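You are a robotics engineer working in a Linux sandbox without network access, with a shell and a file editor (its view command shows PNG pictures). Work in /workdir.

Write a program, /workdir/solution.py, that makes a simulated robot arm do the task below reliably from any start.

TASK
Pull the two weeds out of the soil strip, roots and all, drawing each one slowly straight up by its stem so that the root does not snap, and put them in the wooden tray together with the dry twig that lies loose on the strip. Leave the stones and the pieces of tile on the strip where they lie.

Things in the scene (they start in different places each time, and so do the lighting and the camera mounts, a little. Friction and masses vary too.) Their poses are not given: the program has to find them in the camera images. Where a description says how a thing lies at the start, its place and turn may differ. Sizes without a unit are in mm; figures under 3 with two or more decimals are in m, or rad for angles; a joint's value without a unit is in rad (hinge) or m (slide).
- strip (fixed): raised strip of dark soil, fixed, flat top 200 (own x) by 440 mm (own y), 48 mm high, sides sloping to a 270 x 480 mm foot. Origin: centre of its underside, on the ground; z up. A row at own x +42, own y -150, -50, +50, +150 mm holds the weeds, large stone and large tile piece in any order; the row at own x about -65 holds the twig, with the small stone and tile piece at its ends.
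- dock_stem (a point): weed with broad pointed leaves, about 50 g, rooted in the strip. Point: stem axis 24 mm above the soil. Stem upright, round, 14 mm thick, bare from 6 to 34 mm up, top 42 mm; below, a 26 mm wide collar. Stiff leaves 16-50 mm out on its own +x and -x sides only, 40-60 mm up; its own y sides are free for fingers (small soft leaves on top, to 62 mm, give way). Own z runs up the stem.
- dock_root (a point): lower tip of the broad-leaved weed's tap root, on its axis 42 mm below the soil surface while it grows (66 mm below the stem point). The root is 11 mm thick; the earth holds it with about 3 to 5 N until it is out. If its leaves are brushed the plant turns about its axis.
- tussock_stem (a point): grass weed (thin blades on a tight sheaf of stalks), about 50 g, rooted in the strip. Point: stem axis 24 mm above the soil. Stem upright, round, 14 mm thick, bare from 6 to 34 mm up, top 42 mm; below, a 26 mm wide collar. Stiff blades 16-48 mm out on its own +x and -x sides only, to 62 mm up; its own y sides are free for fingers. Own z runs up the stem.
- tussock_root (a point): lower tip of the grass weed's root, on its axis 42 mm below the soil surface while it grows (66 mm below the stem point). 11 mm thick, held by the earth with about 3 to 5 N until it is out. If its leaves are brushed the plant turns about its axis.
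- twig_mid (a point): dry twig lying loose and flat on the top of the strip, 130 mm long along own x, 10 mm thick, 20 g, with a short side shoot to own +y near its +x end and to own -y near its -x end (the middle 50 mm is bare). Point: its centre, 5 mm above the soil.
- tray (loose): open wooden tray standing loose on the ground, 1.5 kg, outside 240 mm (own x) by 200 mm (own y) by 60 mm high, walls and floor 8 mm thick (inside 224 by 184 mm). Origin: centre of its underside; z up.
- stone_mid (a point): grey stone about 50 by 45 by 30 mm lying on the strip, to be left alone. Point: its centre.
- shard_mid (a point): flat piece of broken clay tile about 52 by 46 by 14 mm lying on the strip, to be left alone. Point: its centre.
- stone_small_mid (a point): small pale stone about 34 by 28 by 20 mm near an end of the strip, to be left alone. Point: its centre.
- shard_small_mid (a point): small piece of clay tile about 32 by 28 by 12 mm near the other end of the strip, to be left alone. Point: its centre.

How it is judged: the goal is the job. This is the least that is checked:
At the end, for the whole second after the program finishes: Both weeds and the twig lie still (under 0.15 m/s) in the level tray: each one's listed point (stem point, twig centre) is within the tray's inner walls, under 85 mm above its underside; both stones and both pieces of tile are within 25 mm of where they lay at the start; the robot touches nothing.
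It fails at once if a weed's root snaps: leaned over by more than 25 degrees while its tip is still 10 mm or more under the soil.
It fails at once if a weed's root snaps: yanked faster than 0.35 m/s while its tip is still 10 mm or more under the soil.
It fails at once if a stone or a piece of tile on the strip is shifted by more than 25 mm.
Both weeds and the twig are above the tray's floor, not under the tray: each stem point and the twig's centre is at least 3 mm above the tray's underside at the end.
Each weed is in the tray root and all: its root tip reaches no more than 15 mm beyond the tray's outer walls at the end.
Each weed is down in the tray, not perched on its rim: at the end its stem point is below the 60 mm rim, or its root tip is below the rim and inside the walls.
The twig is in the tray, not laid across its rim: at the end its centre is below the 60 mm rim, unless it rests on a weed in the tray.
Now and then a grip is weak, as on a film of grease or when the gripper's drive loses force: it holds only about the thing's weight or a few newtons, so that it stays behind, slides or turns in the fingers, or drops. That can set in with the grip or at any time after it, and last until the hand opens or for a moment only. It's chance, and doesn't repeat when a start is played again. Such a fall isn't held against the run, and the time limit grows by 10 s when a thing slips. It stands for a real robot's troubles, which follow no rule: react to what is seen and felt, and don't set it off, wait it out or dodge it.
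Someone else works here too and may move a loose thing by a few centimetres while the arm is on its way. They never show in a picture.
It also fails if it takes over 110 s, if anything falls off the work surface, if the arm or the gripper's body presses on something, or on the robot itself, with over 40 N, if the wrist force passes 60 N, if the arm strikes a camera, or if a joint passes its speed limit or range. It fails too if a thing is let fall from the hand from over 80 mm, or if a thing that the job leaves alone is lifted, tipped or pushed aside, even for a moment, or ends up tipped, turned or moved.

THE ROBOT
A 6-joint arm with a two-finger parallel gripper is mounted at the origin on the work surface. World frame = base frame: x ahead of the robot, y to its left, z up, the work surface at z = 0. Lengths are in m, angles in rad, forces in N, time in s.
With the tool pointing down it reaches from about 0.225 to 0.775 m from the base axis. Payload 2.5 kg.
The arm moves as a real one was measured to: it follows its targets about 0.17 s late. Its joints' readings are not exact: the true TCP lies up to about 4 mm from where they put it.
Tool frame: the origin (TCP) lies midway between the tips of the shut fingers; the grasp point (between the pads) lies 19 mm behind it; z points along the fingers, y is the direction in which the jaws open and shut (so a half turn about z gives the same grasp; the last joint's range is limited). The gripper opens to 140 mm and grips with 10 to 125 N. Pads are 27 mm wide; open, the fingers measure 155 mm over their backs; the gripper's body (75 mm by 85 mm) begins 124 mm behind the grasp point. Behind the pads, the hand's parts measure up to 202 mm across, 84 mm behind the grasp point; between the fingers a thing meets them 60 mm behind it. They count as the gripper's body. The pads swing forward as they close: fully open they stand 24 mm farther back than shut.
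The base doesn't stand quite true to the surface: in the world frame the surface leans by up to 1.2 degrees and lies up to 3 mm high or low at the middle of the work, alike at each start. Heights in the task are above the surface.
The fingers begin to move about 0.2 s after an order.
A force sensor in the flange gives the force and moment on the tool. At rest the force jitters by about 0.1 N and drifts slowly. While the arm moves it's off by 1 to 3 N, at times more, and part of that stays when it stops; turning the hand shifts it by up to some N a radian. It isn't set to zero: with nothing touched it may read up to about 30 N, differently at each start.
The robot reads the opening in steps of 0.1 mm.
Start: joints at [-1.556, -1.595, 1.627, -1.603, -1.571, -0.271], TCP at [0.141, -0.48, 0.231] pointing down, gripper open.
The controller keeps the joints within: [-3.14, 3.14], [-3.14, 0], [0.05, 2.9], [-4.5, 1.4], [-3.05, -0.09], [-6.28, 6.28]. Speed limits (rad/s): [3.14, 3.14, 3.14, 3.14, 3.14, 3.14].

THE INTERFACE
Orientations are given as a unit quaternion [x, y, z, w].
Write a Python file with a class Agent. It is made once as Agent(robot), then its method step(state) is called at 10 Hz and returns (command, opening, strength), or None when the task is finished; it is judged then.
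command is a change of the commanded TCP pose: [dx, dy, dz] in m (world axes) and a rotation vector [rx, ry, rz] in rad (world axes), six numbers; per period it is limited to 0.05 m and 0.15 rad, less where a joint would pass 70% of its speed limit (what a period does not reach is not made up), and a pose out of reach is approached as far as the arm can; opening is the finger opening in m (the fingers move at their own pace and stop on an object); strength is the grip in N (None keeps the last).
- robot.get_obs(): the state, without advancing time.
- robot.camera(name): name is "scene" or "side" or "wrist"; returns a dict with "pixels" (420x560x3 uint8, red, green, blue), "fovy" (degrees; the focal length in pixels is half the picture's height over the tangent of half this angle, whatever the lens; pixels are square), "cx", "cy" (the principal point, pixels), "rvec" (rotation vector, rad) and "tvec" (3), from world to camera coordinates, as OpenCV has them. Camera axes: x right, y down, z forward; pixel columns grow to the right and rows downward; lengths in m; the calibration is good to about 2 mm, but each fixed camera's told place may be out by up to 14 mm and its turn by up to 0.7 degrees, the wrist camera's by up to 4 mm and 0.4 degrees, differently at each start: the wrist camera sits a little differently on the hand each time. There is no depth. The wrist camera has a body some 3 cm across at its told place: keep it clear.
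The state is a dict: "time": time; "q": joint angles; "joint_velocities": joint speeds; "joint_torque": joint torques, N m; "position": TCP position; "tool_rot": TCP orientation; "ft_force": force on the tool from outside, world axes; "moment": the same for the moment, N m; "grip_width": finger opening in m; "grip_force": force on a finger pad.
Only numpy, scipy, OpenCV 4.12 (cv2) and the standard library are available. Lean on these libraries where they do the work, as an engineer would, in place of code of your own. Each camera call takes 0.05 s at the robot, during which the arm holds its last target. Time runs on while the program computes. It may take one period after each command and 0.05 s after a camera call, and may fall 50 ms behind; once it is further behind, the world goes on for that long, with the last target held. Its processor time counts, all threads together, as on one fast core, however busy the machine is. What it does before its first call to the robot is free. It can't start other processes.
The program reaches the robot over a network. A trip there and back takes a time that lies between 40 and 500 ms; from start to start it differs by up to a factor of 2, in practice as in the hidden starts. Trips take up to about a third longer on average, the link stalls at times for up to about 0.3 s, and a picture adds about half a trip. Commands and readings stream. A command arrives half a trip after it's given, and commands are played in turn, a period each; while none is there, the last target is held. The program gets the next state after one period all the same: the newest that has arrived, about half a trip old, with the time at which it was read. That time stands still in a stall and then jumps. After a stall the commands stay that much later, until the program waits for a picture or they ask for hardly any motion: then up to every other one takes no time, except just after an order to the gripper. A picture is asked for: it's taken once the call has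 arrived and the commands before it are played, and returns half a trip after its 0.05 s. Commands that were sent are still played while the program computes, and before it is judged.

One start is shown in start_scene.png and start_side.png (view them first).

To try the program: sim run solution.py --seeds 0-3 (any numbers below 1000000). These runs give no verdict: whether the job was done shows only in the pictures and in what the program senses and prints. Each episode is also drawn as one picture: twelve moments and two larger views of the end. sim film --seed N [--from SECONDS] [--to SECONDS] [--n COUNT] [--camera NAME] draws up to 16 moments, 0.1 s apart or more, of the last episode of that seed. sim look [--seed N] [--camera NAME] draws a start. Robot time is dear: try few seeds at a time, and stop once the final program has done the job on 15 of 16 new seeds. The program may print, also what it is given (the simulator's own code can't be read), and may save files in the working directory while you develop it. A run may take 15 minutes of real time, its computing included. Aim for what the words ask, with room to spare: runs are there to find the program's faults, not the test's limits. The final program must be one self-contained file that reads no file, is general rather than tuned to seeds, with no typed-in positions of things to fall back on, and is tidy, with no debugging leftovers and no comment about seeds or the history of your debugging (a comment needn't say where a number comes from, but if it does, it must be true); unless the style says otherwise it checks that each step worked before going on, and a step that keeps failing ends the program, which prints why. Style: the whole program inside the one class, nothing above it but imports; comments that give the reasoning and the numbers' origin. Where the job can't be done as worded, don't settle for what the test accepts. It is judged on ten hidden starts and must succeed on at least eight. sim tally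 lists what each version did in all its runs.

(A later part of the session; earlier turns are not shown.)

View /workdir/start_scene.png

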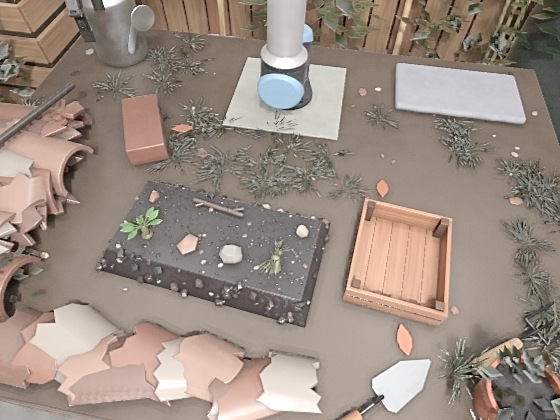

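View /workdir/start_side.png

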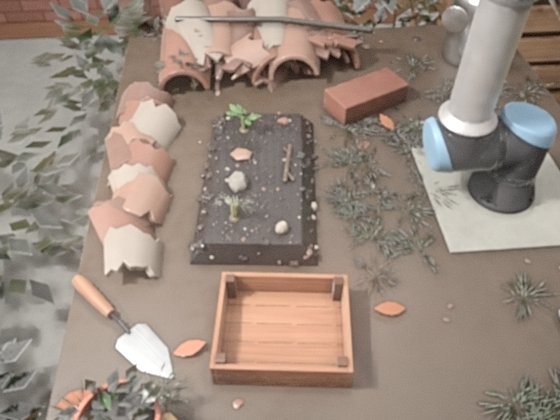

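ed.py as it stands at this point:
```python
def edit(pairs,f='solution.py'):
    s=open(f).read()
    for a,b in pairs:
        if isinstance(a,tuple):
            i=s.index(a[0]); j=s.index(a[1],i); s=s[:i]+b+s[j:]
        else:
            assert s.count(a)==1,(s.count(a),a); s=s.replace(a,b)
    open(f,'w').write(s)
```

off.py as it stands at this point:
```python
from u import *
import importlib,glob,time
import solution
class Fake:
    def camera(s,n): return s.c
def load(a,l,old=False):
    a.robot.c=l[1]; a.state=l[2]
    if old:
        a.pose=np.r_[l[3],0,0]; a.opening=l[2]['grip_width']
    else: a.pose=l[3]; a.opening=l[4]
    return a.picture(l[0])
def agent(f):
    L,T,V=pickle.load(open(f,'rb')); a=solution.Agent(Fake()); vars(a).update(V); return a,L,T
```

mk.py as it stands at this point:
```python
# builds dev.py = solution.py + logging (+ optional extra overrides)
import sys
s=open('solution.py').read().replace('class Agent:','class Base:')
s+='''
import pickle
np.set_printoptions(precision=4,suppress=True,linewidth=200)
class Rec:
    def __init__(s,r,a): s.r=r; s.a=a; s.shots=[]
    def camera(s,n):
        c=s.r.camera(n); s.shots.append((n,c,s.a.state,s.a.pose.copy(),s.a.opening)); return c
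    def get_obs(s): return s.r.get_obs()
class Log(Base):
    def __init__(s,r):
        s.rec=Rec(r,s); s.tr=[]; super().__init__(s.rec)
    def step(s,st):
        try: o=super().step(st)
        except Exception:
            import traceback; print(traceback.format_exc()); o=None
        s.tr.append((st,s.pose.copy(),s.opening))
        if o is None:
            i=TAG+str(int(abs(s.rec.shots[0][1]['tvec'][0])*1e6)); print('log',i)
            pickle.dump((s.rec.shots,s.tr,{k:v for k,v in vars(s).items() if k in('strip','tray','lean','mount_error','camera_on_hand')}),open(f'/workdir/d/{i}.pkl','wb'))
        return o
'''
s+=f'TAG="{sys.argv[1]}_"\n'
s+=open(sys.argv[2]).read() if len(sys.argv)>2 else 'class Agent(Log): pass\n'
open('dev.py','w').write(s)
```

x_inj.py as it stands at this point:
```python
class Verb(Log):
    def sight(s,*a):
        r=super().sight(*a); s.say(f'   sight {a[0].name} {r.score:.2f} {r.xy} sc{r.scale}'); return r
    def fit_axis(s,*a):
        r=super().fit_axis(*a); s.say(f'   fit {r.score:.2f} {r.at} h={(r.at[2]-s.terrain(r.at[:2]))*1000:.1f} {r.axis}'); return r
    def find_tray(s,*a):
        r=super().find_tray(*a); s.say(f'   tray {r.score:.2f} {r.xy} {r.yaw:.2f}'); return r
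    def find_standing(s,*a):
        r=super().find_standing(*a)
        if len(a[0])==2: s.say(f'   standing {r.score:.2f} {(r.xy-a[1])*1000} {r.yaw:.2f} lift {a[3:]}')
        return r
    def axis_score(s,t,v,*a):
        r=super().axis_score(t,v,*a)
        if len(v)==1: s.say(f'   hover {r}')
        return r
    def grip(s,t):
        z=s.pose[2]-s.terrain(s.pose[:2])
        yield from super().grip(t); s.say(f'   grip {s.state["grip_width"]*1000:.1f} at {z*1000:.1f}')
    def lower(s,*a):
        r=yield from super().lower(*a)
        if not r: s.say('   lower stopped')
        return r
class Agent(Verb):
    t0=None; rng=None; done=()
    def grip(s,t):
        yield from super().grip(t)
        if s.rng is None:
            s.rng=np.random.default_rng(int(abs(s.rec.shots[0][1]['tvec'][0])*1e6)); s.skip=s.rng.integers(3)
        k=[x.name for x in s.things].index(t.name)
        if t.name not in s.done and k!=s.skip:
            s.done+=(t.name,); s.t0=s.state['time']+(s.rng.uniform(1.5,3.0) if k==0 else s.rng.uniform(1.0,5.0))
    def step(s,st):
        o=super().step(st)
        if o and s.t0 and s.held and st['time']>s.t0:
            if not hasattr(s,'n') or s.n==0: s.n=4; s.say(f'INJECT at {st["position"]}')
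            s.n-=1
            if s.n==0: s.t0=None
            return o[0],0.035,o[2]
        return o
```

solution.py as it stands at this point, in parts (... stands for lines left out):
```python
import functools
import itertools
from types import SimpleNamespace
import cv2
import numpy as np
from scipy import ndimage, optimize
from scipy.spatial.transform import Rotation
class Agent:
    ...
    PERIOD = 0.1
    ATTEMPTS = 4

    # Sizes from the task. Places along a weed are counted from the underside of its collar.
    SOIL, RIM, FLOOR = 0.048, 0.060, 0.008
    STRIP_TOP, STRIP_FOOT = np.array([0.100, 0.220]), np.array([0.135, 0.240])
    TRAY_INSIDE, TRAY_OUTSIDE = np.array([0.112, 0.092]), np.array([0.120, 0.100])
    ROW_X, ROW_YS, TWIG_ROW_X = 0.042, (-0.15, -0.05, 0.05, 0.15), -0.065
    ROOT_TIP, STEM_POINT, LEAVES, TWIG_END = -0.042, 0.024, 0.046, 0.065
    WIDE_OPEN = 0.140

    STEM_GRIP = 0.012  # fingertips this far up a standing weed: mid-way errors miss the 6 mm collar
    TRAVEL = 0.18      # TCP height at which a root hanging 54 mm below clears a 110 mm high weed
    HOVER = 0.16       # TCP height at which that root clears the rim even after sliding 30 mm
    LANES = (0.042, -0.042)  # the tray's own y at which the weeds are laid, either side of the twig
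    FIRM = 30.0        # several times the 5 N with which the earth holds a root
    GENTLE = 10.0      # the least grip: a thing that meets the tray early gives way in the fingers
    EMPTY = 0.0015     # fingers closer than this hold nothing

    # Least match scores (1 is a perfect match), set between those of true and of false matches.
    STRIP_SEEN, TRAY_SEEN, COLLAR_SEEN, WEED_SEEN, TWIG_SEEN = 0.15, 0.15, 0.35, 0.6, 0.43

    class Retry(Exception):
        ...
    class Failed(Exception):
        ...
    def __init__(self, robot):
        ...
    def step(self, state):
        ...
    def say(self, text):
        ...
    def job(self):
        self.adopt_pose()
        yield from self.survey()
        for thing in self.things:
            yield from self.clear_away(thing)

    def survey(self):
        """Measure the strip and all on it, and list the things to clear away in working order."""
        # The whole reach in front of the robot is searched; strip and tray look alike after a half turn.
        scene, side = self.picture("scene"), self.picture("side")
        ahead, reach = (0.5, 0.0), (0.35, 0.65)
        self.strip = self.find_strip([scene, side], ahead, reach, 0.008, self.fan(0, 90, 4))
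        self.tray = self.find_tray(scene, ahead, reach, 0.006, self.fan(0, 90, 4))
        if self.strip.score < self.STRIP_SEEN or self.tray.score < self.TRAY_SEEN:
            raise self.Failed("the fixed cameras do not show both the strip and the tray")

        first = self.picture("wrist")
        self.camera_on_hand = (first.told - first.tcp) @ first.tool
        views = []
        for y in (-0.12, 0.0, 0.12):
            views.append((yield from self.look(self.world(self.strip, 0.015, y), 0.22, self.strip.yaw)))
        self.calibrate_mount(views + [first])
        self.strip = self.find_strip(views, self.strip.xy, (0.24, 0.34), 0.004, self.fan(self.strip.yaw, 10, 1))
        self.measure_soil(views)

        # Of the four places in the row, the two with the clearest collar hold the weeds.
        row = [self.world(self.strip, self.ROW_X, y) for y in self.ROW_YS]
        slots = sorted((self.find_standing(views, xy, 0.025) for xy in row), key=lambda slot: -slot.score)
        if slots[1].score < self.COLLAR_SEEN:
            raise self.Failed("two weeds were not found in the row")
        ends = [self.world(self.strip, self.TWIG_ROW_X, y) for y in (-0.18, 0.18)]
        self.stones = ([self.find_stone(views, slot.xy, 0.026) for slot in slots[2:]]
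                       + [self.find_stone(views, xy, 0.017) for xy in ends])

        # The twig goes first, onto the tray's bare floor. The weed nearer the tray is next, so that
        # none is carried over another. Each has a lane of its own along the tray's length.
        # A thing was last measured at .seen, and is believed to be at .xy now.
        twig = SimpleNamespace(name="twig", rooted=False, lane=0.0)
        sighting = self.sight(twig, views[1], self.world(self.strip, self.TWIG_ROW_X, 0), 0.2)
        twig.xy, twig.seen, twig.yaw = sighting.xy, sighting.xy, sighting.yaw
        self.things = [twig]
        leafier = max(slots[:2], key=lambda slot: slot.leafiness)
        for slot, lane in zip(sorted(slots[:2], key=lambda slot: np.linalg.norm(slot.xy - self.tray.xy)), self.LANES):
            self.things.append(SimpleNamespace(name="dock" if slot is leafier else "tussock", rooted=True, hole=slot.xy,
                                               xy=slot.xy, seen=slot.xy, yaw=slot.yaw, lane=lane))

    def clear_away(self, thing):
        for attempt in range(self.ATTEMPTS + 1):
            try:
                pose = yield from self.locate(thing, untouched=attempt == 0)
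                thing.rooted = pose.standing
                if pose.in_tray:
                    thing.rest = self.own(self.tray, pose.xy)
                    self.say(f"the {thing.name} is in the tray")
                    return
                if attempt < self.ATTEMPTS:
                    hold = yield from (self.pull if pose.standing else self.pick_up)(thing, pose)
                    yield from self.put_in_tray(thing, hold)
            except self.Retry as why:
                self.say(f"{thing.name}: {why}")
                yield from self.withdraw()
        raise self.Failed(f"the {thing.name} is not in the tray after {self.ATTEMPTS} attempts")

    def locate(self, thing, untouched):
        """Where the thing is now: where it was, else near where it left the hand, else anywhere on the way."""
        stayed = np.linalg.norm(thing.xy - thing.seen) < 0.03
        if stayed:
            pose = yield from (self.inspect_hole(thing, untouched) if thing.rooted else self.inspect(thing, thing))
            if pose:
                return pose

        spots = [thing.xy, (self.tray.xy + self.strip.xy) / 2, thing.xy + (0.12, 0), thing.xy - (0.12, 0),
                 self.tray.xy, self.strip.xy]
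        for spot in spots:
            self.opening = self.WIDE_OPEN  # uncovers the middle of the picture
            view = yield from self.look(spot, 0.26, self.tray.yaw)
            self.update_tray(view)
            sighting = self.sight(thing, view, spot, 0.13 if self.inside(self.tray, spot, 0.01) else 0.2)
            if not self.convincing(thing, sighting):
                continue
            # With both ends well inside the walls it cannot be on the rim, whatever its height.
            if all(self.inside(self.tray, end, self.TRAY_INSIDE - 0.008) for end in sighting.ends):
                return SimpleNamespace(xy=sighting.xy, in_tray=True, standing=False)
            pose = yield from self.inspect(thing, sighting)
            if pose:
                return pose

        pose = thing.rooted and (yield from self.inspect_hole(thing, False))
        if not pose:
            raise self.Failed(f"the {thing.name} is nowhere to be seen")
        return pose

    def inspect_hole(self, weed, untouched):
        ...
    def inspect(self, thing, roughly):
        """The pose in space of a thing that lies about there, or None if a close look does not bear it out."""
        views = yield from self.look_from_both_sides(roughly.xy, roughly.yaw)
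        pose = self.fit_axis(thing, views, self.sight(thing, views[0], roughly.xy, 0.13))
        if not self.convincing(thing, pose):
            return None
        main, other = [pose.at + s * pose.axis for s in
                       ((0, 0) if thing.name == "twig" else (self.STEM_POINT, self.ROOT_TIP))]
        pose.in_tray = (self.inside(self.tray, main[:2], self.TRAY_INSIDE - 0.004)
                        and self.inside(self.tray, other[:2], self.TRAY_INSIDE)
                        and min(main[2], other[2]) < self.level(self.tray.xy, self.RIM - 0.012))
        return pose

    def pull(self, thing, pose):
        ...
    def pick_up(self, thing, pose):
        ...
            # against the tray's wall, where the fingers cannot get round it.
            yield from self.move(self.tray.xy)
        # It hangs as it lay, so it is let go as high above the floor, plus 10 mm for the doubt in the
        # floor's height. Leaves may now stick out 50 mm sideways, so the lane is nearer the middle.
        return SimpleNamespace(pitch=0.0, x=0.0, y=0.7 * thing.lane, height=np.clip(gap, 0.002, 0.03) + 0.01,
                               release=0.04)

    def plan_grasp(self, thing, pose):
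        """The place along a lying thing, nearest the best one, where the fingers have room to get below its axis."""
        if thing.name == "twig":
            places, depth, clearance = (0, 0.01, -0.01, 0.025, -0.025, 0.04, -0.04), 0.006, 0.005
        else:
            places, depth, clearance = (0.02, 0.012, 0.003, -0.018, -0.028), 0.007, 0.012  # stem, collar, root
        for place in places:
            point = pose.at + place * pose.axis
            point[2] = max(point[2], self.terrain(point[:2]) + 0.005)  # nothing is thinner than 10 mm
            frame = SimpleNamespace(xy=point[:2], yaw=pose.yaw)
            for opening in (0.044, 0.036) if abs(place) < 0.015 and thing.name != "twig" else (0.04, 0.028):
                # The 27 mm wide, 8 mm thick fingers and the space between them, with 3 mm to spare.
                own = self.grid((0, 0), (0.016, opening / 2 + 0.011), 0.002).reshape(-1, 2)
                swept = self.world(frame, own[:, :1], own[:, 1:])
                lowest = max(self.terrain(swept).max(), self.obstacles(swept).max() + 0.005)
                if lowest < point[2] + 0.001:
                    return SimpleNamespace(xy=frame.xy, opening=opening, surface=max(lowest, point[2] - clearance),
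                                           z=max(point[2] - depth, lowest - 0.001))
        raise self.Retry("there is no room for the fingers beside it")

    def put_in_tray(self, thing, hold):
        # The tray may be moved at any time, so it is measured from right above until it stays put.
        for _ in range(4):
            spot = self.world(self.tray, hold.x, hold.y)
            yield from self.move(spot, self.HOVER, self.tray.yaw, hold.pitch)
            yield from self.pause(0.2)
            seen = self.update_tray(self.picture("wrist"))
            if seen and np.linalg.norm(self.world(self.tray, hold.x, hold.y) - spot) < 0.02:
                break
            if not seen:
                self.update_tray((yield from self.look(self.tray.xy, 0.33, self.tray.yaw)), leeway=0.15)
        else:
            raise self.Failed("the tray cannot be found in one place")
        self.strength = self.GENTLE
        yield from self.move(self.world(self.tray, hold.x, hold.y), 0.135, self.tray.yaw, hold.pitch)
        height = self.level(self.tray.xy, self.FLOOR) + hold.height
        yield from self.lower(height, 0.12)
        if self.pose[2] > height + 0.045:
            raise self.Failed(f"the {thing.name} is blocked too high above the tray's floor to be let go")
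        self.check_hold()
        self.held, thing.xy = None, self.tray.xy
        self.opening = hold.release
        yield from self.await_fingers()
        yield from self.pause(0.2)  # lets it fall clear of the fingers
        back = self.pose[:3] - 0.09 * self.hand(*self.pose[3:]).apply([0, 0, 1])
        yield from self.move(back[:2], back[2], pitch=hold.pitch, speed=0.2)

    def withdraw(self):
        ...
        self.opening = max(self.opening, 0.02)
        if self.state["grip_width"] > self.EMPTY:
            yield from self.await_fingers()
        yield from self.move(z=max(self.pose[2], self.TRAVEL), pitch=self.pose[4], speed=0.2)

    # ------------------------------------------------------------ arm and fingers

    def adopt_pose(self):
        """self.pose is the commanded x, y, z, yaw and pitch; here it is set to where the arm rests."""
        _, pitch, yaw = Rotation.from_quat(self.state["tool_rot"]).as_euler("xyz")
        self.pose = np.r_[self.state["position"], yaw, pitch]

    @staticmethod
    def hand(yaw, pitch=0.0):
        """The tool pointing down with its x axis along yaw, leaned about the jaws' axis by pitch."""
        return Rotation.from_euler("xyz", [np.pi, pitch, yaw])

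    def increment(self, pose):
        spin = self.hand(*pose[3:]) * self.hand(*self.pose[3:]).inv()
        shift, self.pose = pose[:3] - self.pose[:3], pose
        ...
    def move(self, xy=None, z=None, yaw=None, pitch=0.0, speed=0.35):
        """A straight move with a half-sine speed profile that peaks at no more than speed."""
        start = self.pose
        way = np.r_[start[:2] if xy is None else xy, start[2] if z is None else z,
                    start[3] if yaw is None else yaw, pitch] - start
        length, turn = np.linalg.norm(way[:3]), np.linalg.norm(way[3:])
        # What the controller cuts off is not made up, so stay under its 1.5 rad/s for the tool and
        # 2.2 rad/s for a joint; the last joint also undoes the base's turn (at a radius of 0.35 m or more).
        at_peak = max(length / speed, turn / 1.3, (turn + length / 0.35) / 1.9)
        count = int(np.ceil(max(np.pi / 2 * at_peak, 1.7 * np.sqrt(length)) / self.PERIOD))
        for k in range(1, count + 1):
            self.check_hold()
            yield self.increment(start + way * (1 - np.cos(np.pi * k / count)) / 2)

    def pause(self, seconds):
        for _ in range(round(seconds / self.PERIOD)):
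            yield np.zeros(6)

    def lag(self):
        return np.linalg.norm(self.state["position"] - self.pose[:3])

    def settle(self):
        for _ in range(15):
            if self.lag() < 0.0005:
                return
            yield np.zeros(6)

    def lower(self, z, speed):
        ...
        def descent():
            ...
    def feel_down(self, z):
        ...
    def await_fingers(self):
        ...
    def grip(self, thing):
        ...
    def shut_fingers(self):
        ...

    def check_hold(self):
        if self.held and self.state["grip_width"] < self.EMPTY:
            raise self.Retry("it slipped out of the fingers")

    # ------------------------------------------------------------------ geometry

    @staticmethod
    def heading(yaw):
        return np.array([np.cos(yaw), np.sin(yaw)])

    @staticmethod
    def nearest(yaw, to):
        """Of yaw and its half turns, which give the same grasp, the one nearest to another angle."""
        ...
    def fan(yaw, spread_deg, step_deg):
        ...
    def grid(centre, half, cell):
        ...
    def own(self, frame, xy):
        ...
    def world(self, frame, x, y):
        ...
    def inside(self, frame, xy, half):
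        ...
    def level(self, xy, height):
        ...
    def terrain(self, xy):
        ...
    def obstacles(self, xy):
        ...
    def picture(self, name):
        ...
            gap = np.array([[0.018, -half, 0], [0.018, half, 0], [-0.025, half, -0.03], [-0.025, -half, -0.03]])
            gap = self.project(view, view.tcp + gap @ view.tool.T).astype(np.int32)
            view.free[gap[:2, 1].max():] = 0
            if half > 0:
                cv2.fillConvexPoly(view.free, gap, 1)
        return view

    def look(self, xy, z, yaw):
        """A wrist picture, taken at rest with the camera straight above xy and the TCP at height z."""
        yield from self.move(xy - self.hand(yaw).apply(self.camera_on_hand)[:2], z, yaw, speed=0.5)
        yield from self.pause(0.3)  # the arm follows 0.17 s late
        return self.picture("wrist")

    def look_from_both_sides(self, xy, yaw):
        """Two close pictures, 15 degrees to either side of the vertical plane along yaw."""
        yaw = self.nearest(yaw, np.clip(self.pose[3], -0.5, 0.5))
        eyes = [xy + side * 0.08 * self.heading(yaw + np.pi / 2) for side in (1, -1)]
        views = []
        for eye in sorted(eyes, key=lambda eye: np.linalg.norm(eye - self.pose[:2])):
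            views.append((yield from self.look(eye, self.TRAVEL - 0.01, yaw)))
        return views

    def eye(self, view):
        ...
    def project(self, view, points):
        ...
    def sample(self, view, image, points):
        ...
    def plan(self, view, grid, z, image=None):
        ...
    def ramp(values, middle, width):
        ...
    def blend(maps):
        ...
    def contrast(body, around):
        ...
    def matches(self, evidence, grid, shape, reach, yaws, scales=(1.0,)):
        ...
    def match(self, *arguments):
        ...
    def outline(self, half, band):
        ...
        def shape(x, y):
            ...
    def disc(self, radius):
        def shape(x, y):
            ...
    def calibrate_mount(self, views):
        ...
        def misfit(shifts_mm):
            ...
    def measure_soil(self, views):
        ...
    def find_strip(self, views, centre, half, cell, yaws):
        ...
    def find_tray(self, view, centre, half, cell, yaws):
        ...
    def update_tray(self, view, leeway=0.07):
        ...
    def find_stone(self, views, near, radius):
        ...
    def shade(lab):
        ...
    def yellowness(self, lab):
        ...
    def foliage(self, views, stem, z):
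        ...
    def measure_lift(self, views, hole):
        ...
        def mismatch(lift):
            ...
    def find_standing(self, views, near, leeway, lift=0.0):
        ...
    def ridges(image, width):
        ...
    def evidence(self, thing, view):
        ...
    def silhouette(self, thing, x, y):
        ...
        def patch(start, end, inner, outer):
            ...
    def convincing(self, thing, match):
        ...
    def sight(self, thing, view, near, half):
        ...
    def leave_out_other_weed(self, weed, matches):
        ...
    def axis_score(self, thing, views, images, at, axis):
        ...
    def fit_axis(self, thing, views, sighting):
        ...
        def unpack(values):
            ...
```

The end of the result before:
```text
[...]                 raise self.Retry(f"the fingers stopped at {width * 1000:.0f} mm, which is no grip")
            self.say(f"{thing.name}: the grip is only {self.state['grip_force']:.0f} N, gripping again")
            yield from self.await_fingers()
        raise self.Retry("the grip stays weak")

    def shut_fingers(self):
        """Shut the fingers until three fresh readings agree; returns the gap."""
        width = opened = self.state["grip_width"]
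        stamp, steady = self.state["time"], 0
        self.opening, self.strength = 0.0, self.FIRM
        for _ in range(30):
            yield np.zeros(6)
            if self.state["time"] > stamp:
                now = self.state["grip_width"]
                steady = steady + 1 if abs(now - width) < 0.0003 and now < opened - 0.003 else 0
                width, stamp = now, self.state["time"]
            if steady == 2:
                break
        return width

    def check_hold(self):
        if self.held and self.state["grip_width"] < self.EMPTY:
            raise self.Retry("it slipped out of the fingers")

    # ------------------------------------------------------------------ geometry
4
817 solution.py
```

```bash
cd /workdir; python3 - <<'E'
from ed import edit
edit([
("    ROOT_TIP, STEM_POINT, LEAVES, TWIG_END = -0.042, 0.024, 0.046, 0.065\n    WIDE_OPEN = 0.140\n",
 "    ROOT_TIP, STEM_POINT, TWIG_END = -0.042, 0.024, 0.065\n    WIDE_OPEN, REACH = 0.140, (0.225, 0.775)\n"),
("    STEM_GRIP = 0.012  # fingertips this far up a standing weed: mid-way errors miss the 6 mm collar\n",
 "    LEAVES = 0.046     # mean height of either weed's leaves, measured by stereo\n    STEM_GRIP = 0.012  # fingertips this far up a standing weed: 6 mm clear of its collar\n"),
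("    LANES = (0.042, -0.042)  # the tray's own y at which the weeds are laid, either side of the twig\n","    LANE = 0.042       # the weeds are laid this far to either side of the twig, 50 mm from the walls\n"),
(("        # The twig goes first","    def clear_away"),'''        # The twig goes first, onto the tray's bare floor. The weed nearer the tray is next, so that
        # neither weed is carried over the other. Each has a lane of its own along the tray's length.
        # A thing was last measured at .seen, and is believed to be at .xy now.
        twig = SimpleNamespace(name="twig", rooted=False, lane=0.0)
        sighting = self.sight(twig, views[1], self.world(self.strip, self.TWIG_ROW_X, 0), 0.2)
        twig.xy, twig.seen, twig.yaw = sighting.xy, sighting.xy, sighting.yaw
        self.things = [twig]
        weeds = sorted(slots[:2], key=lambda slot: np.linalg.norm(slot.xy - self.tray.xy))
        dock = max(weeds, key=lambda weed: weed.leafiness)
        for weed, lane in zip(weeds, (self.LANE, -self.LANE)):
            self.things.append(SimpleNamespace(name="dock" if weed is dock else "tussock", rooted=True, lane=lane,
                                               hole=weed.xy, xy=weed.xy, seen=weed.xy, yaw=weed.yaw))

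'''),
("""        # The whole reach in front of the robot is searched; strip and tray look alike after a half turn.
""","""        # The whole reach in front of the robot is searched. Strip and tray look alike after a half
        # turn; the strip is taken to have its row of weeds on the side away from the robot.
"""),
(("        main, other = [pose.at","        return pose\n\n    def pull"),'''        # In the tray means within the walls and reaching well down below the rim; for a weed, root and all.
        places = [0.0] if thing.name == "twig" else [self.STEM_POINT, self.ROOT_TIP]
        points = pose.at + np.outer(places, pose.axis)
        pose.in_tray = (self.inside(self.tray, points[:, :2], self.TRAY_INSIDE).all()
                        and points[:, 2].min() < self.level(self.tray.xy, self.RIM - 0.012))
'''),
(("    def plan_grasp(","    def put_in_tray"),'''    def plan_grasp(self, thing, pose):
        """The first place along a lying thing where the fingers have room to get below its axis."""
        # Each option is a place and an opening, the roomier first. The tips aim for depth below the
        # axis, which lies at least rise above whatever carries the thing.
        if thing.name == "twig":
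            options = itertools.product((0, 0.01, -0.01, 0.025, -0.025, 0.04, -0.04), (0.04, 0.028))
            depth, rise = 0.006, 0.005
        else:
            stem, collar, root = (0.02, 0.04), (0.006, 0.044), (-0.022, 0.04)
            options = [stem, (stem[0], 0.03), collar, (collar[0], 0.036), root, (root[0], 0.028)]
            depth, rise = 0.007, 0.012
        for place, opening in options:
            point = pose.at + place * pose.axis
            frame = SimpleNamespace(xy=point[:2], yaw=pose.yaw)
            axis_z = max(point[2], self.terrain(frame.xy) + 0.005)  # nothing is thinner than 10 mm
            # The 27 mm wide, 8 mm thick fingers and the space between them, with 3 mm to spare.
            own = self.grid((0, 0), (0.016, opening / 2 + 0.011), 0.002).reshape(-1, 2)
            swept = self.world(frame, own[:, :1], own[:, 1:])
            lowest = max(self.terrain(swept).max(), self.obstacles(swept).max() + 0.005)
            if lowest < axis_z + 0.001 and self.REACH[0] < np.linalg.norm(frame.xy) < self.REACH[1]:
                return SimpleNamespace(xy=frame.xy, opening=opening, surface=max(lowest, axis_z - rise),
                                       z=max(axis_z - depth, lowest - 0.001))
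        raise self.Retry("it is out of reach, or there is no room for the fingers beside it")

'''),
(("        yield from self.lower(height, 0.12)","        self.check_hold()\n        self.held, thing"),'''        # A thing that has slid or turned in the fingers lands early. Only if it is stopped twice is it
        # taken to be resting on something, and let go there.
        if not (yield from self.lower(height, 0.12)):
            yield from self.lower(height, 0.04)
'''),
(("    def look(self","    def look_from_both"),'''    def look(self, xy, z, yaw):
        """A wrist picture at rest, the TCP at height z and the camera as nearly above xy as the arm reaches."""
        tcp = xy - self.hand(yaw).apply(self.camera_on_hand)[:2]
        # The reach shrinks as the hand rises; this line stays short of the stretched arm.
        radius = np.linalg.norm(tcp)
        tcp *= np.clip(radius, self.REACH[0] + 0.03, 0.9 - 0.8 * z) / radius
        yield from self.move(tcp, z, yaw, speed=0.5)
        yield from self.pause(0.3)  # the arm follows 0.17 s late
        return self.picture("wrist")

'''),
("""    def lag(self):
        return np.linalg.norm(self.state["position"] - self.pose[:3])

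""",""),
("if self.lag() < 0.0005:","if np.linalg.norm(self.state[\"position\"] - self.pose[:3]) < 0.0005:"),
(("    def adopt_pose(","    @staticmethod\n    def hand"),""),
("        self.adopt_pose()\n","""        _, pitch, yaw = Rotation.from_quat(self.state["tool_rot"]).as_euler("xyz")
        self.pose = np.r_[self.state["position"], yaw, pitch]  # the commanded pose, kept up by increment()
"""),
])
E
awk 'length>120{print FILENAME":"FNR": "$0}' solution.py; python3 - <<'E'
from off import *
m=[]
for f in glob.glob('d/[gh]_*.pkl'):
  a,L,T=agent(f)
  m.append(max(np.linalg.norm(v.told-v.tool@a.camera_on_hand-v.tcp) for v in (load(a,l) for l in L if l[0]=='wrist')))
print(np.array(m)*1000)
E
cat >> x_inj.py <<'E'
    def job(s):
        try: yield from super().job()
        except s.Failed as e: s.say(f'stopped {e}')
        if s.state['time']<103:
            s.opening=.14; V=[]
            for y in (0.12,0,-0.12): V.append((yield from s.look(s.world(s.strip,.015,y),.22,s.strip.yaw)))
            print('stones moved mm',[round(float(np.linalg.norm(s.find_stone(V,c,r-.002)[0]-c))*1000) for c,r in s.stones])
E
sed -i 's/s.rng.uniform(1.5,3.0) if k==0 else s.rng.uniform(1.0,5.0)/s.rng.uniform(1.0,3.5) if k==0 else s.rng.uniform(1.5,5.5)/' x_inj.py
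python3 mk.py i x_inj.py; sim run dev.py --seeds 120,128,15,16 | grep -v '   tray'
```

```text
solution.py:464:         wall = self.inside(self.tray, xy, self.TRAY_OUTSIDE + 0.003) & ~self.inside(self.tray, xy, self.TRAY_INSIDE - 0.003)
solution.py:752:         beside = patch(-0.037, -0.005, 0.009, 0.0141) | patch(0.009, 0.031, 0.009, 0.0141) | patch(-0.055, -0.045, 0, 0.0061)
solution.py:814:             at = seen + np.multiply.outer((z - seen[2]) / (eye[2] - seen[2]), eye - seen) + np.stack([dx, dy, 0 * dx], -1)
solution.py:817:         bounds = [(-0.018, 0.018), (-0.018, 0.018), (-0.005, 0.1), (sighting.yaw - 0.4, sighting.yaw + 0.4), (-0.9, 1.1)]
[1.5241 1.9203 2.4409 1.1607 6.269  1.8671 1.756 ]
seed 120: ran (98.11 s, 4.99 s of it while the program computed)
  peaks (forces smoothed over 0.04 s; joint_speed as a share of its limit): {'wrist_N': 9.75, 'joint_speed': 0.58}
  printed:
      5.7 s     sight twig 0.77 [ 0.495  -0.1643] sc1.06
      9.9 s     sight twig 0.79 [ 0.493  -0.1643] sc1.06
      9.9 s     fit 0.84 [ 0.4963 -0.1622  0.053 ] h=7.4 [ 0.0849 -0.9962  0.02  ]
     11.6 s     hover [0.7932]
     16.4 s     grip 7.5 at 4.4
     28.0 s     sight twig 0.66 [0.538 0.432] sc0.92
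     28.0 s  the twig is in the tray
     31.2 s     standing 0.67 [-2.  1.] -0.12 lift ()
     35.1 s     grip 12.9 at 12.0
     36.5 s  dock: it slipped out of the fingers
     39.3 s     sight dock 0.55 [0.6477 0.0324] sc0.85
     39.3 s     standing 0.66 [-2.  0.] -0.12 lift (np.float64(0.0),)
     42.8 s     grip 12.1 at 12.1
     42.8 s  INJECT at [0.5958 0.0304 0.0621]
     52.3 s     sight dock 0.89 [0.576 0.476] sc0.85
     52.3 s  the dock is in the tray
     56.2 s     standing 0.81 [ 1. -1.] -0.00 lift ()
     59.7 s     grip 12.2 at 12.0
     62.4 s  INJECT at [ 0.6056 -0.1685  0.1407]
     63.4 s  tussock: it slipped out of the fingers
     64.6 s     sight tussock 0.47 [ 0.6061 -0.1665] sc0.65
     66.5 s     sight tussock 0.36 [0.458 0.321] sc0.65
     68.6 s     sight tussock 0.58 [ 0.5901 -0.1685] sc0.65
     70.5 s     sight tussock 0.46 [ 0.6061 -0.1885] sc0.65
     73.3 s     sight tussock 0.51 [0.516 0.446] sc0.65
     76.1 s     sight tussock 0.53 [ 0.614 -0.17 ] sc0.65
     79.0 s     sight tussock 0.53 [ 0.6107 -0.1775] sc0.65
     79.0 s     standing 0.65 [1. 2.] -0.04 lift (np.float64(0.032),)
     82.8 s     grip 12.0 at 44.0
     91.8 s     sight tussock 0.85 [0.568 0.38 ] sc0.85
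     91.8 s  the tussock is in the tray
    stones moved mm [8, 0, 0, 0]
     96.5 s  done: both weeds and the twig were seen in the tray
    log i_23911
seed 128: stopped at 29.33 s: the force at the wrist passed 60 N (29.33 s, 1.66 s of it while the program computed)
  peaks (forces smoothed over 0.04 s; joint_speed as a share of its limit): {'wrist_N': 68.98, 'joint_speed': 0.52}
  printed:
      6.2 s     sight twig 0.75 [ 0.483  -0.0057] sc1.06
     10.3 s     sight twig 0.83 [ 0.483  -0.0057] sc1.06
     10.3 s     fit 0.87 [ 0.4864 -0.0069  0.0513] h=4.5 [ 0.215   0.9765 -0.0142]
     12.0 s     hover [0.82]
     17.6 s     grip 7.6 at -0.3
     19.2 s  INJECT at [ 0.4866 -0.0064  0.1583]
     20.3 s  twig: it slipped out of the fingers
     22.6 s     sight twig 0.74 [0.5309 0.0731] sc1.06
     26.2 s     sight twig 0.77 [0.5349 0.0751] sc1.06
     26.2 s     fit 0.82 [0.5328 0.0797 0.0509] h=2.6 [0.4986 0.8667 0.012 ]
     28.1 s     hover [0.7511]
seed 15: ran (79.52 s, 5.0 s of it while the program computed)
  peaks (forces smoothed over 0.04 s; joint_speed as a share of its limit): {'wrist_N': 8.26, 'joint_speed': 0.52}
  printed:
      6.0 s     sight twig 0.79 [0.4915 0.0339] sc1.06
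     10.3 s     sight twig 0.85 [0.4915 0.0319] sc1.06
     10.3 s     fit 0.91 [0.4939 0.0303 0.0493] h=1.8 [-0.0232 -0.9997  0.0012]
     12.0 s     hover [0.8854]
     17.0 s     grip 7.5 at -0.7
     19.9 s  INJECT at [0.4821 0.3342 0.1599]
     21.0 s  twig: it slipped out of the fingers
     22.1 s     sight twig 0.66 [0.522 0.356] sc0.92
     22.1 s  the twig is in the tray
     25.6 s     standing 0.83 [-1. -2.] 0.32 lift ()
     29.3 s     grip 12.2 at 12.0
     39.5 s     sight tussock 0.74 [0.494 0.384] sc0.85
     39.5 s  the tussock is in the tray
     43.5 s     standing 0.72 [ 3. -1.] -0.36 lift ()
     47.0 s     grip 12.3 at 12.0
     49.8 s  INJECT at [ 0.5724 -0.198   0.1455]
     50.8 s  dock: it slipped out of the fingers
     52.0 s     sight dock 0.97 [ 0.5546 -0.137 ] sc1.05
     55.6 s     sight dock 0.98 [ 0.5606 -0.133 ] sc1.05
     55.6 s     fit 0.98 [ 0.5549 -0.1355  0.0592] h=13.1 [-0.5457  0.838  -0.0027]
     55.6 s  dock: it is out of reach, or there is no room for the fingers beside it
     57.9 s     sight dock 0.97 [ 0.5546 -0.137 ] sc1.05
     61.4 s     sight dock 0.98 [ 0.5606 -0.133 ] sc1.05
     61.4 s     fit 0.98 [ 0.555  -0.1356  0.0589] h=12.7 [-0.5392  0.8422 -0.0054]
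     61.4 s  dock: it is out of reach, or there is no room for the fingers beside it
     63.8 s     sight dock 0.97 [ 0.5546 -0.137 ] sc1.05
     67.3 s     sight dock 0.98 [ 0.5606 -0.133 ] sc1.05
     67.3 s     fit 0.98 [ 0.5552 -0.1362  0.0592] h=13.0 [-0.5464  0.8369  0.0329]
     67.3 s  dock: it is out of reach, or there is no room for the fingers beside it
     69.7 s     sight dock 0.97 [ 0.5546 -0.137 ] sc1.05
     73.2 s     sight dock 0.98 [ 0.5606 -0.133 ] sc1.05
     73.2 s     fit 0.98 [ 0.5548 -0.1352  0.0589] h=12.8 [-0.5464  0.8372  0.024 ]
     73.2 s  stopped the dock is not in the tray after 4 attempts
    stones moved mm [0, 0, 2, 0]
     77.8 s  done: both weeds and the twig were seen in the tray
    log i_25862
seed 16: ran (10.27 s, 0.32 s of it while the program computed)
  peaks (forces smoothed over 0.04 s; joint_speed as a share of its limit): {'wrist_N': 1.44, 'joint_speed': 0.23}
  printed:
      5.5 s  stopped two weeds were not found in the row
    Traceback (most recent call last):
      File "/workdir/dev.py", line 835, in step
        try: o=super().step(st)
               ~~~~~~~~~~~~^^^^
      File "/workdir/dev.py", line 67, in step
        return next(self.script), self.opening, self.strength
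               ~~~~^^^^^^^^^^^^^
      File "/workdir/dev.py", line 889, in job
        print('stones moved mm',[round(float(np.linalg.norm(s.find_stone(V,c,r-.002)[0]-c))*1000) for c,r in s.stones])
                                                                                                             ^^^^^^^^
    AttributeError: 'Agent' object has no attribute 'stones'
    
    log i_21594
seed 15 drawn, picture: /workdir/pics/film_30_15.png
seed 16 drawn, picture: /workdir/pics/film_30_16.png
seed 120 drawn, picture: /workdir/pics/film_30_120.png
seed 128 drawn, picture: /workdir/pics/film_30_128.png
4 run
```

```bash
cd /workdir; python3 - <<'E'
from off import *
a,L,T=agent('d/i_21594.pkl'); print(a.strip,a.mount_error,a.lean)
o=[L[i][1]['pixels'] for i in (0,1,3,4,5,7)]
V=[load(a,L[k]) for k in (3,4,5)]
for y in a.ROW_YS:
    s=a.find_standing(V,a.world(a.strip,.042,y),.025); print(s.score,a.own(a.strip,s.xy))
a,L,T=agent('d/i_25862.pkl'); o+=[L[i][1]['pixels'] for i in (-5,-4,-2)]
a,L,T=agent('d/i_23911.pkl'); o+=[L[i][1]['pixels'] for i in (4,-3,-1)]
save('m2.png',grid(o,3))
E
sim film --seed 128 --from 27.8 --to 29.4 --n 6 --camera wrist
```

View /workdir/m2.png

View /workdir/pics/film_30_128.png

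```text
namespace(score=0.5450204610824585, xy=array([ 0.544, -0.076]), yaw=np.float64(-0.05235987755982989), scale=1.0) [ 0.0039 -0.0002  0.0048] [ 0.0105  0.0002 -0.0003]
0.2951507866382599 [ 0.0415 -0.159 ]
0.08213620632886887 [ 0.0422 -0.072 ]
0.08401833474636078 [0.0437 0.0551]
0.6378800272941589 [0.0403 0.1439]
picture: /workdir/pics/part_1_128.png
```

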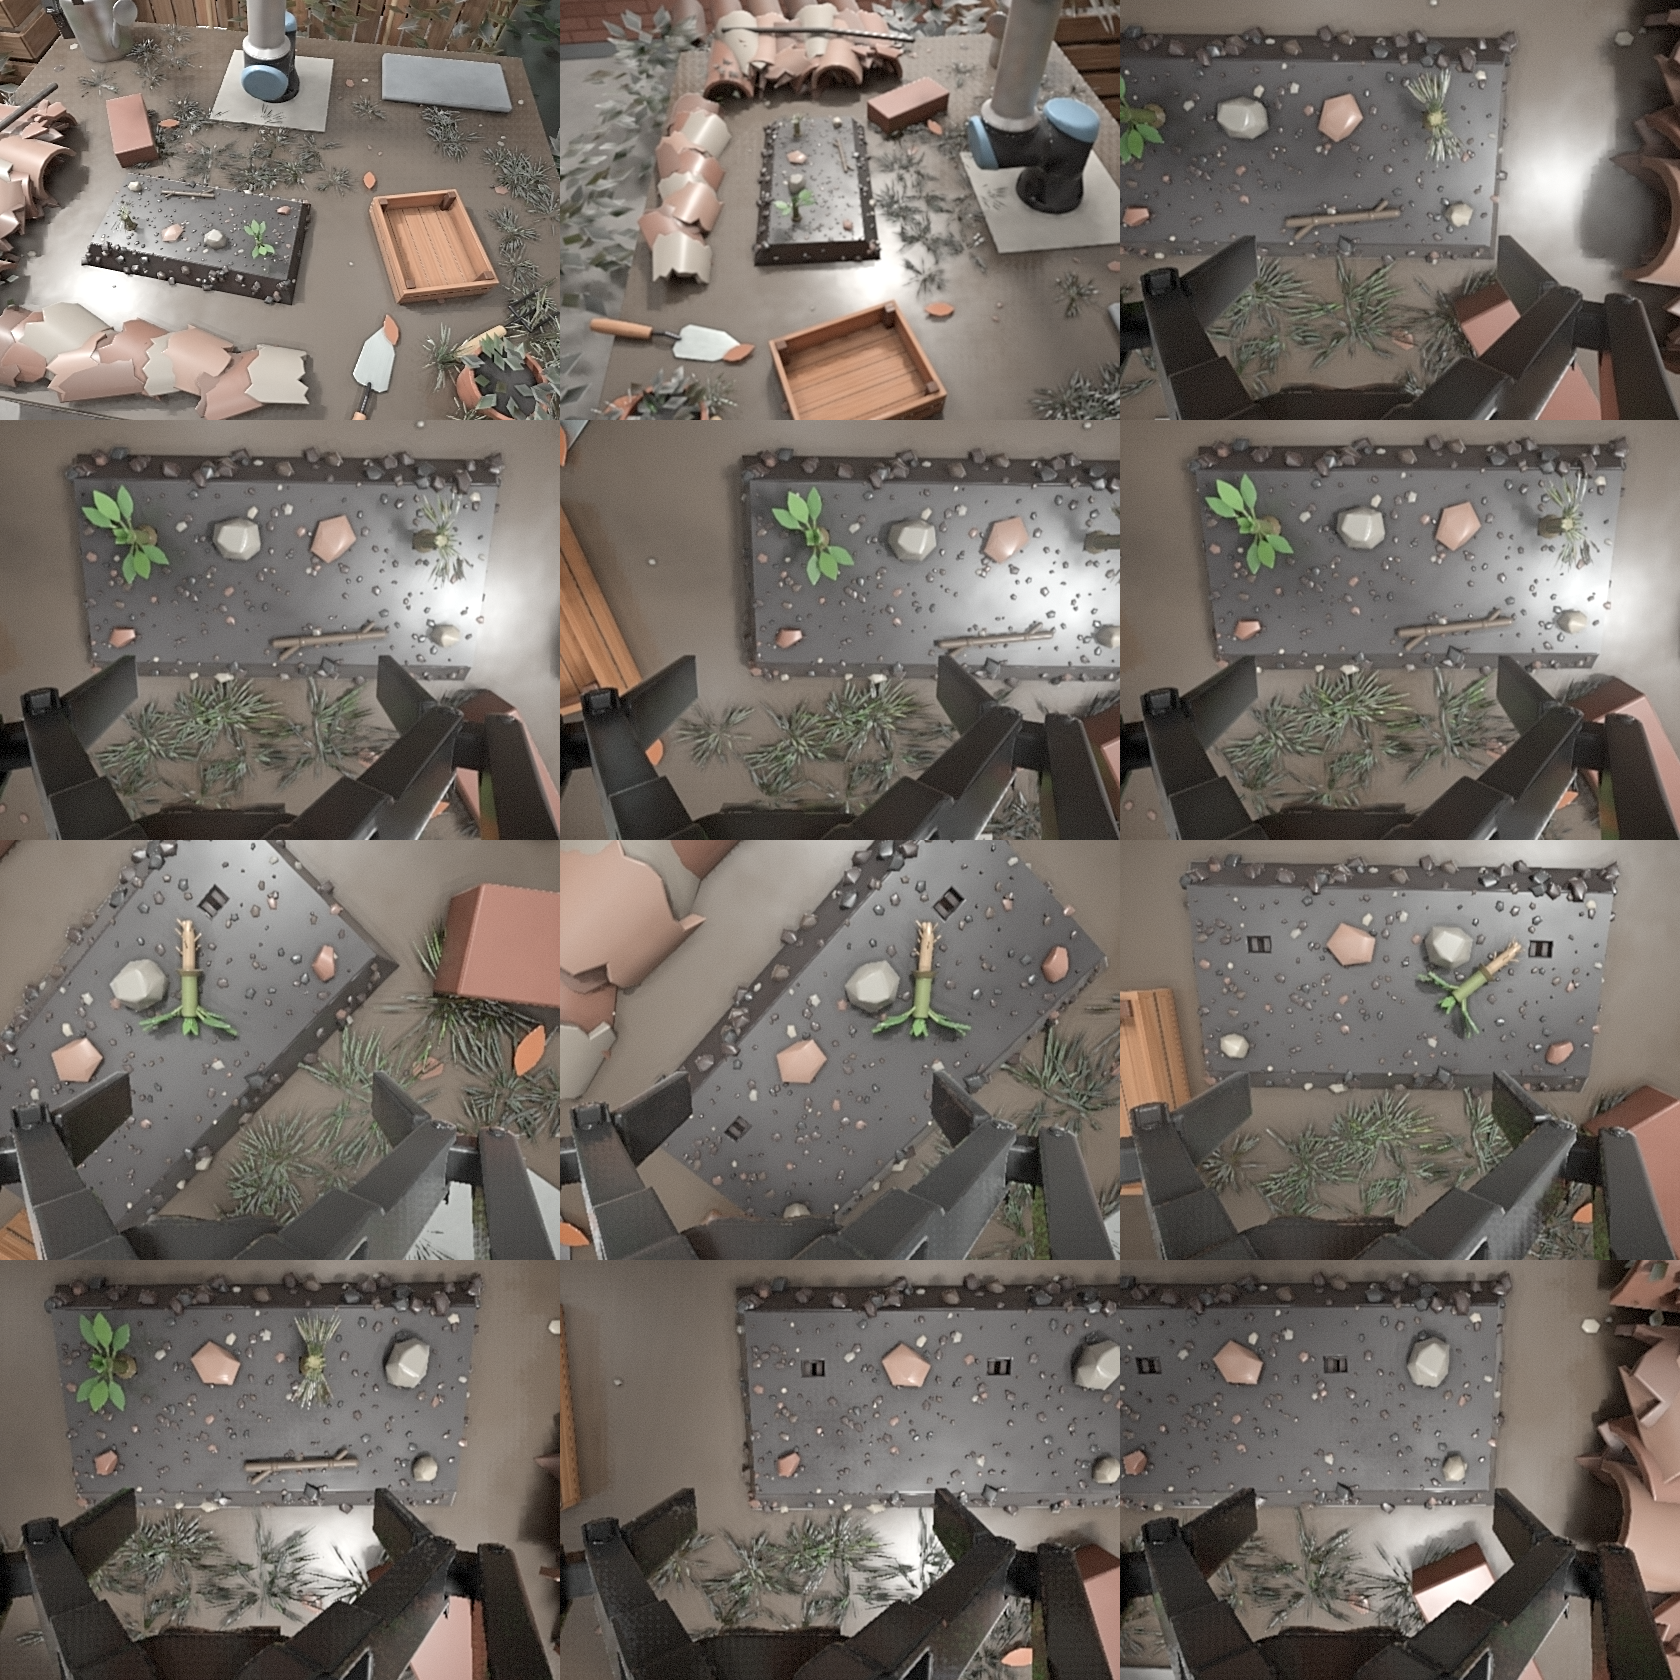

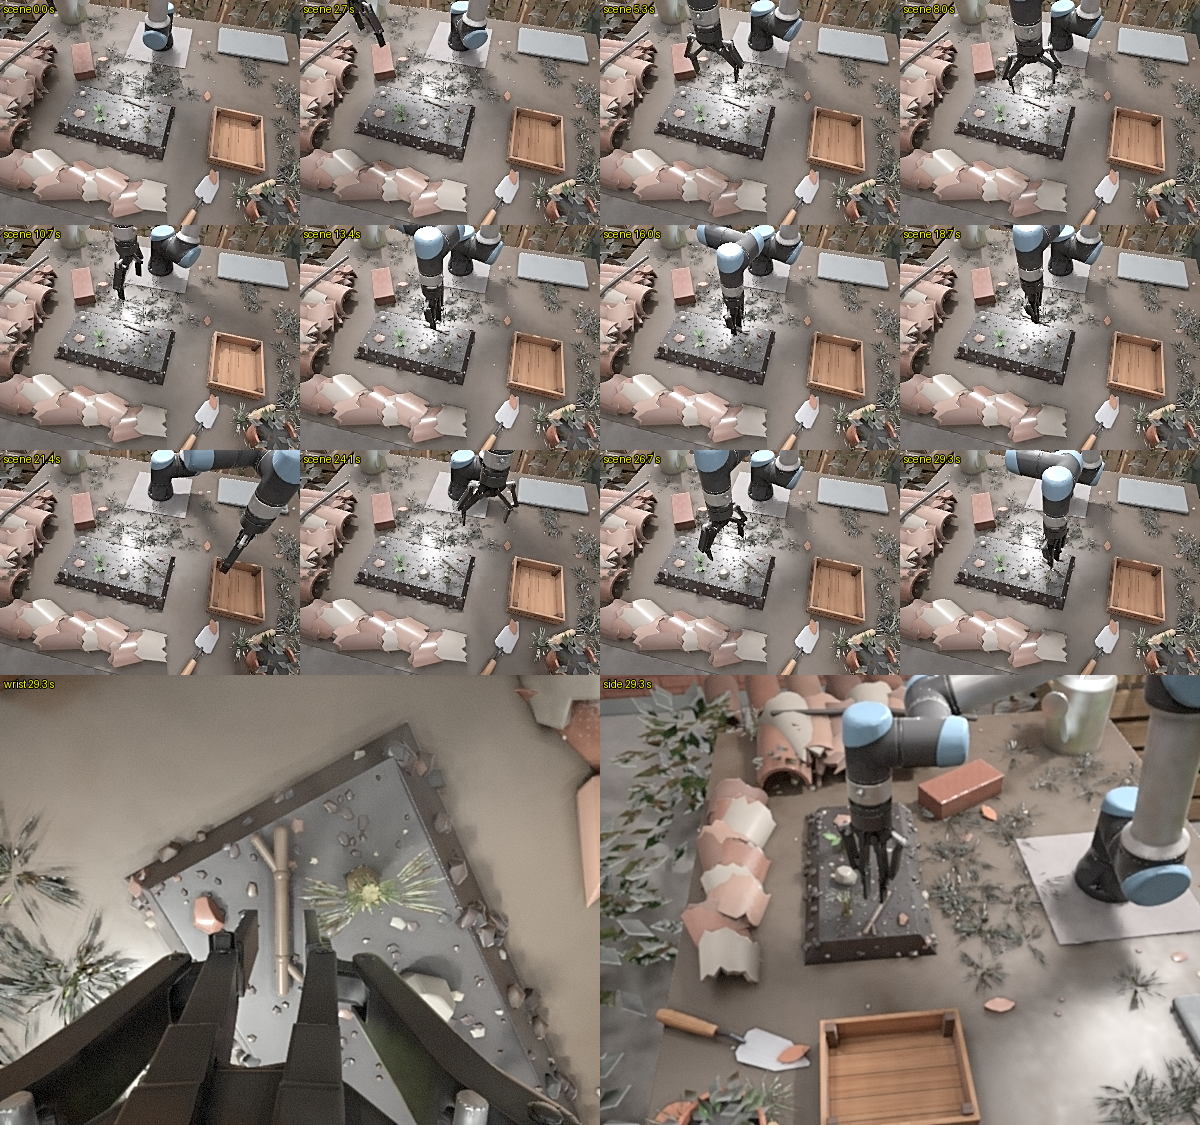

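```bash
cd /workdir; cat > t13.py <<'E'
from off import *
import sys
def fs(a,views,near,leeway,mid,wid,lift=0,ret=0):
    grid,z=a.grid(near,leeway+.02,.001),a.level(near,a.SOIL)+lift
    maps=[a.plan(v,grid,z+.003) for v in views]
    Y=[a.yellowness(l) for l in maps]
    plant=np.fmin.reduce([a.ramp(y-np.nanpercentile(y,25),mid,wid) for y in Y if np.isfinite(y).any()])
    leaf=np.fmin.reduce([np.clip((-l[...,1]-8)/6,0,1) for l in maps])
    if ret: return plant
    return next(c for c in a.matches(plant-1.5*leaf,grid,a.disc(.013),.02,[0.]) if np.linalg.norm(c.xy-near)<leeway or c.score<0)
o=[]
for f in sorted(glob.glob('d/[bceghi]_*.pkl')):
  a,L,T=agent(f); k=3 if L[1][0]=='side' else 2
  V=[load(a,L[j]) for j in (k,k+1,k+2)]; s=f[2:9]+' '
  for nv,mid,wid in((3,7,5),(2,7,5),(3,4.5,3.5),(2,4.5,3.5)):
    S=[]
    for y in a.ROW_YS:
      xy=a.world(a.strip,.042,y); W=sorted(V,key=lambda v:np.linalg.norm(a.eye(v)[:2]-xy))[:nv]
      S.append(fs(a,W,xy,.025,mid,wid))
    S.sort(key=lambda s:-s.score)
    if nv==3 and mid==7: ref=S[:2]
    s+=f'| {S[1].score:.2f} {S[2].score:.2f} d{max(min(np.linalg.norm(x.xy-r.xy) for r in ref) for x in S[:2])*1000:.0f} '
  for r in ref:
    for j in range(k+3,len(L)-1):
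      if abs(L[j][3][2]-.17)<1e-6 and abs(L[j+1][3][2]-.17)<1e-6:
        W=[load(a,L[j]),load(a,L[j+1])]
        if np.linalg.norm((a.eye(W[0])+a.eye(W[1]))[:2]/2-r.xy)<.015:
          c=[fs(a,W,r.xy,.012,*p) for p in((7,5),(4.5,3.5))]; s+=f'|| {c[0].score:.2f} {c[1].score:.2f} d{np.linalg.norm(c[0].xy-c[1].xy)*1000:.0f}'; break
  print(s)
a,L,T=agent('d/i_21594.pkl'); V=[load(a,L[j]) for j in (3,4,5)]
xy=a.world(a.strip,.042,-.155); g=a.grid(xy,.045,.0003)
cm=lambda x:cv2.applyColorMap(np.clip(np.nan_to_num(x),0,255).astype(np.uint8),cv2.COLORMAP_TURBO)[...,::-1]
for v in V:
  l=a.plan(v,g,a.level(xy,.051)); o+=[np.uint8(cv2.cvtColor(np.nan_to_num(l),cv2.COLOR_Lab2RGB)*255),cm(40+12*a.yellowness(l))]
save('m.png',grid(o,6))
E
python3 t13.py
```

View /workdir/m.png

```text
b_3936. | 0.70 0.10 d0 | 0.61 0.10 d1 | 0.58 0.19 d2 | 0.49 0.19 d2 
c_22888 | 0.76 0.16 d0 | 0.61 0.19 d1 | 0.69 0.28 d0 | 0.54 0.31 d1 
c_32302 | 0.77 0.10 d0 | 0.69 0.15 d1 | 0.74 0.20 d1 | 0.61 0.27 d1 
c_45874 | 0.74 0.13 d0 | 0.65 0.13 d1 | 0.69 0.26 d1 | 0.57 0.25 d1 
c_804.p | 0.60 0.12 d0 | 0.48 0.12 d1 | 0.58 0.21 d1 | 0.46 0.21 d2 
e_1135. | 0.71 0.11 d0 | 0.53 0.15 d1 | 0.66 0.22 d1 | 0.46 0.28 d2 || 0.85 0.79 d1|| 0.72 0.62 d1
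e_25241 | 0.75 0.13 d0 | 0.59 0.17 d1 | 0.69 0.25 d1 | 0.50 0.30 d4 || 0.80 0.72 d1
e_44199 | 0.62 0.11 d0 | 0.58 0.12 d1 | 0.60 0.21 d0 | 0.53 0.22 d2 
g_27492 | 0.64 0.11 d0 | 0.60 0.11 d1 | 0.60 0.19 d0 | 0.55 0.20 d0 || 0.73 0.67 d0
g_39085 | 0.70 0.11 d0 | 0.59 0.12 d1 | 0.58 0.20 d1 | 0.48 0.24 d1 || 0.87 0.82 d0|| 0.79 0.71 d1
g_54105 | 0.71 0.13 d0 | 0.59 0.14 d3 | 0.63 0.23 d1 | 0.49 0.26 d4 || 0.82 0.77 d1|| 0.74 0.65 d0
h_1010. | 0.62 0.10 d0 | 0.56 0.12 d1 | 0.58 0.21 d1 | 0.53 0.23 d2 || 0.83 0.79 d0|| 0.73 0.62 d1
h_13322 | 0.68 0.13 d0 | 0.63 0.12 d1 | 0.69 0.22 d1 | 0.55 0.23 d1 || 0.74 0.64 d1|| 0.82 0.77 d0
h_3601. | 0.67 0.10 d0 | 0.63 0.10 d1 | 0.65 0.18 d1 | 0.52 0.27 d1 || 0.81 0.77 d0|| 0.68 0.72 d1
h_4050. | 0.68 0.11 d0 | 0.63 0.13 d1 | 0.64 0.20 d2 | 0.54 0.23 d3 || 0.77 0.69 d0|| 0.84 0.78 d0
i_21594 | 0.38 0.11 d0 | 0.54 0.11 d4 | 0.56 0.23 d2 | 0.48 0.23 d4 
i_23911 | 0.64 0.13 d0 | 0.58 0.13 d2 | 0.68 0.23 d1 | 0.56 0.22 d3 || 0.82 0.78 d0|| 0.71 0.64 d0
i_25862 | 0.73 0.10 d0 | 0.71 0.11 d1 | 0.69 0.20 d2 | 0.62 0.22 d3 || 0.73 0.70 d1|| 0.83 0.79 d1
```

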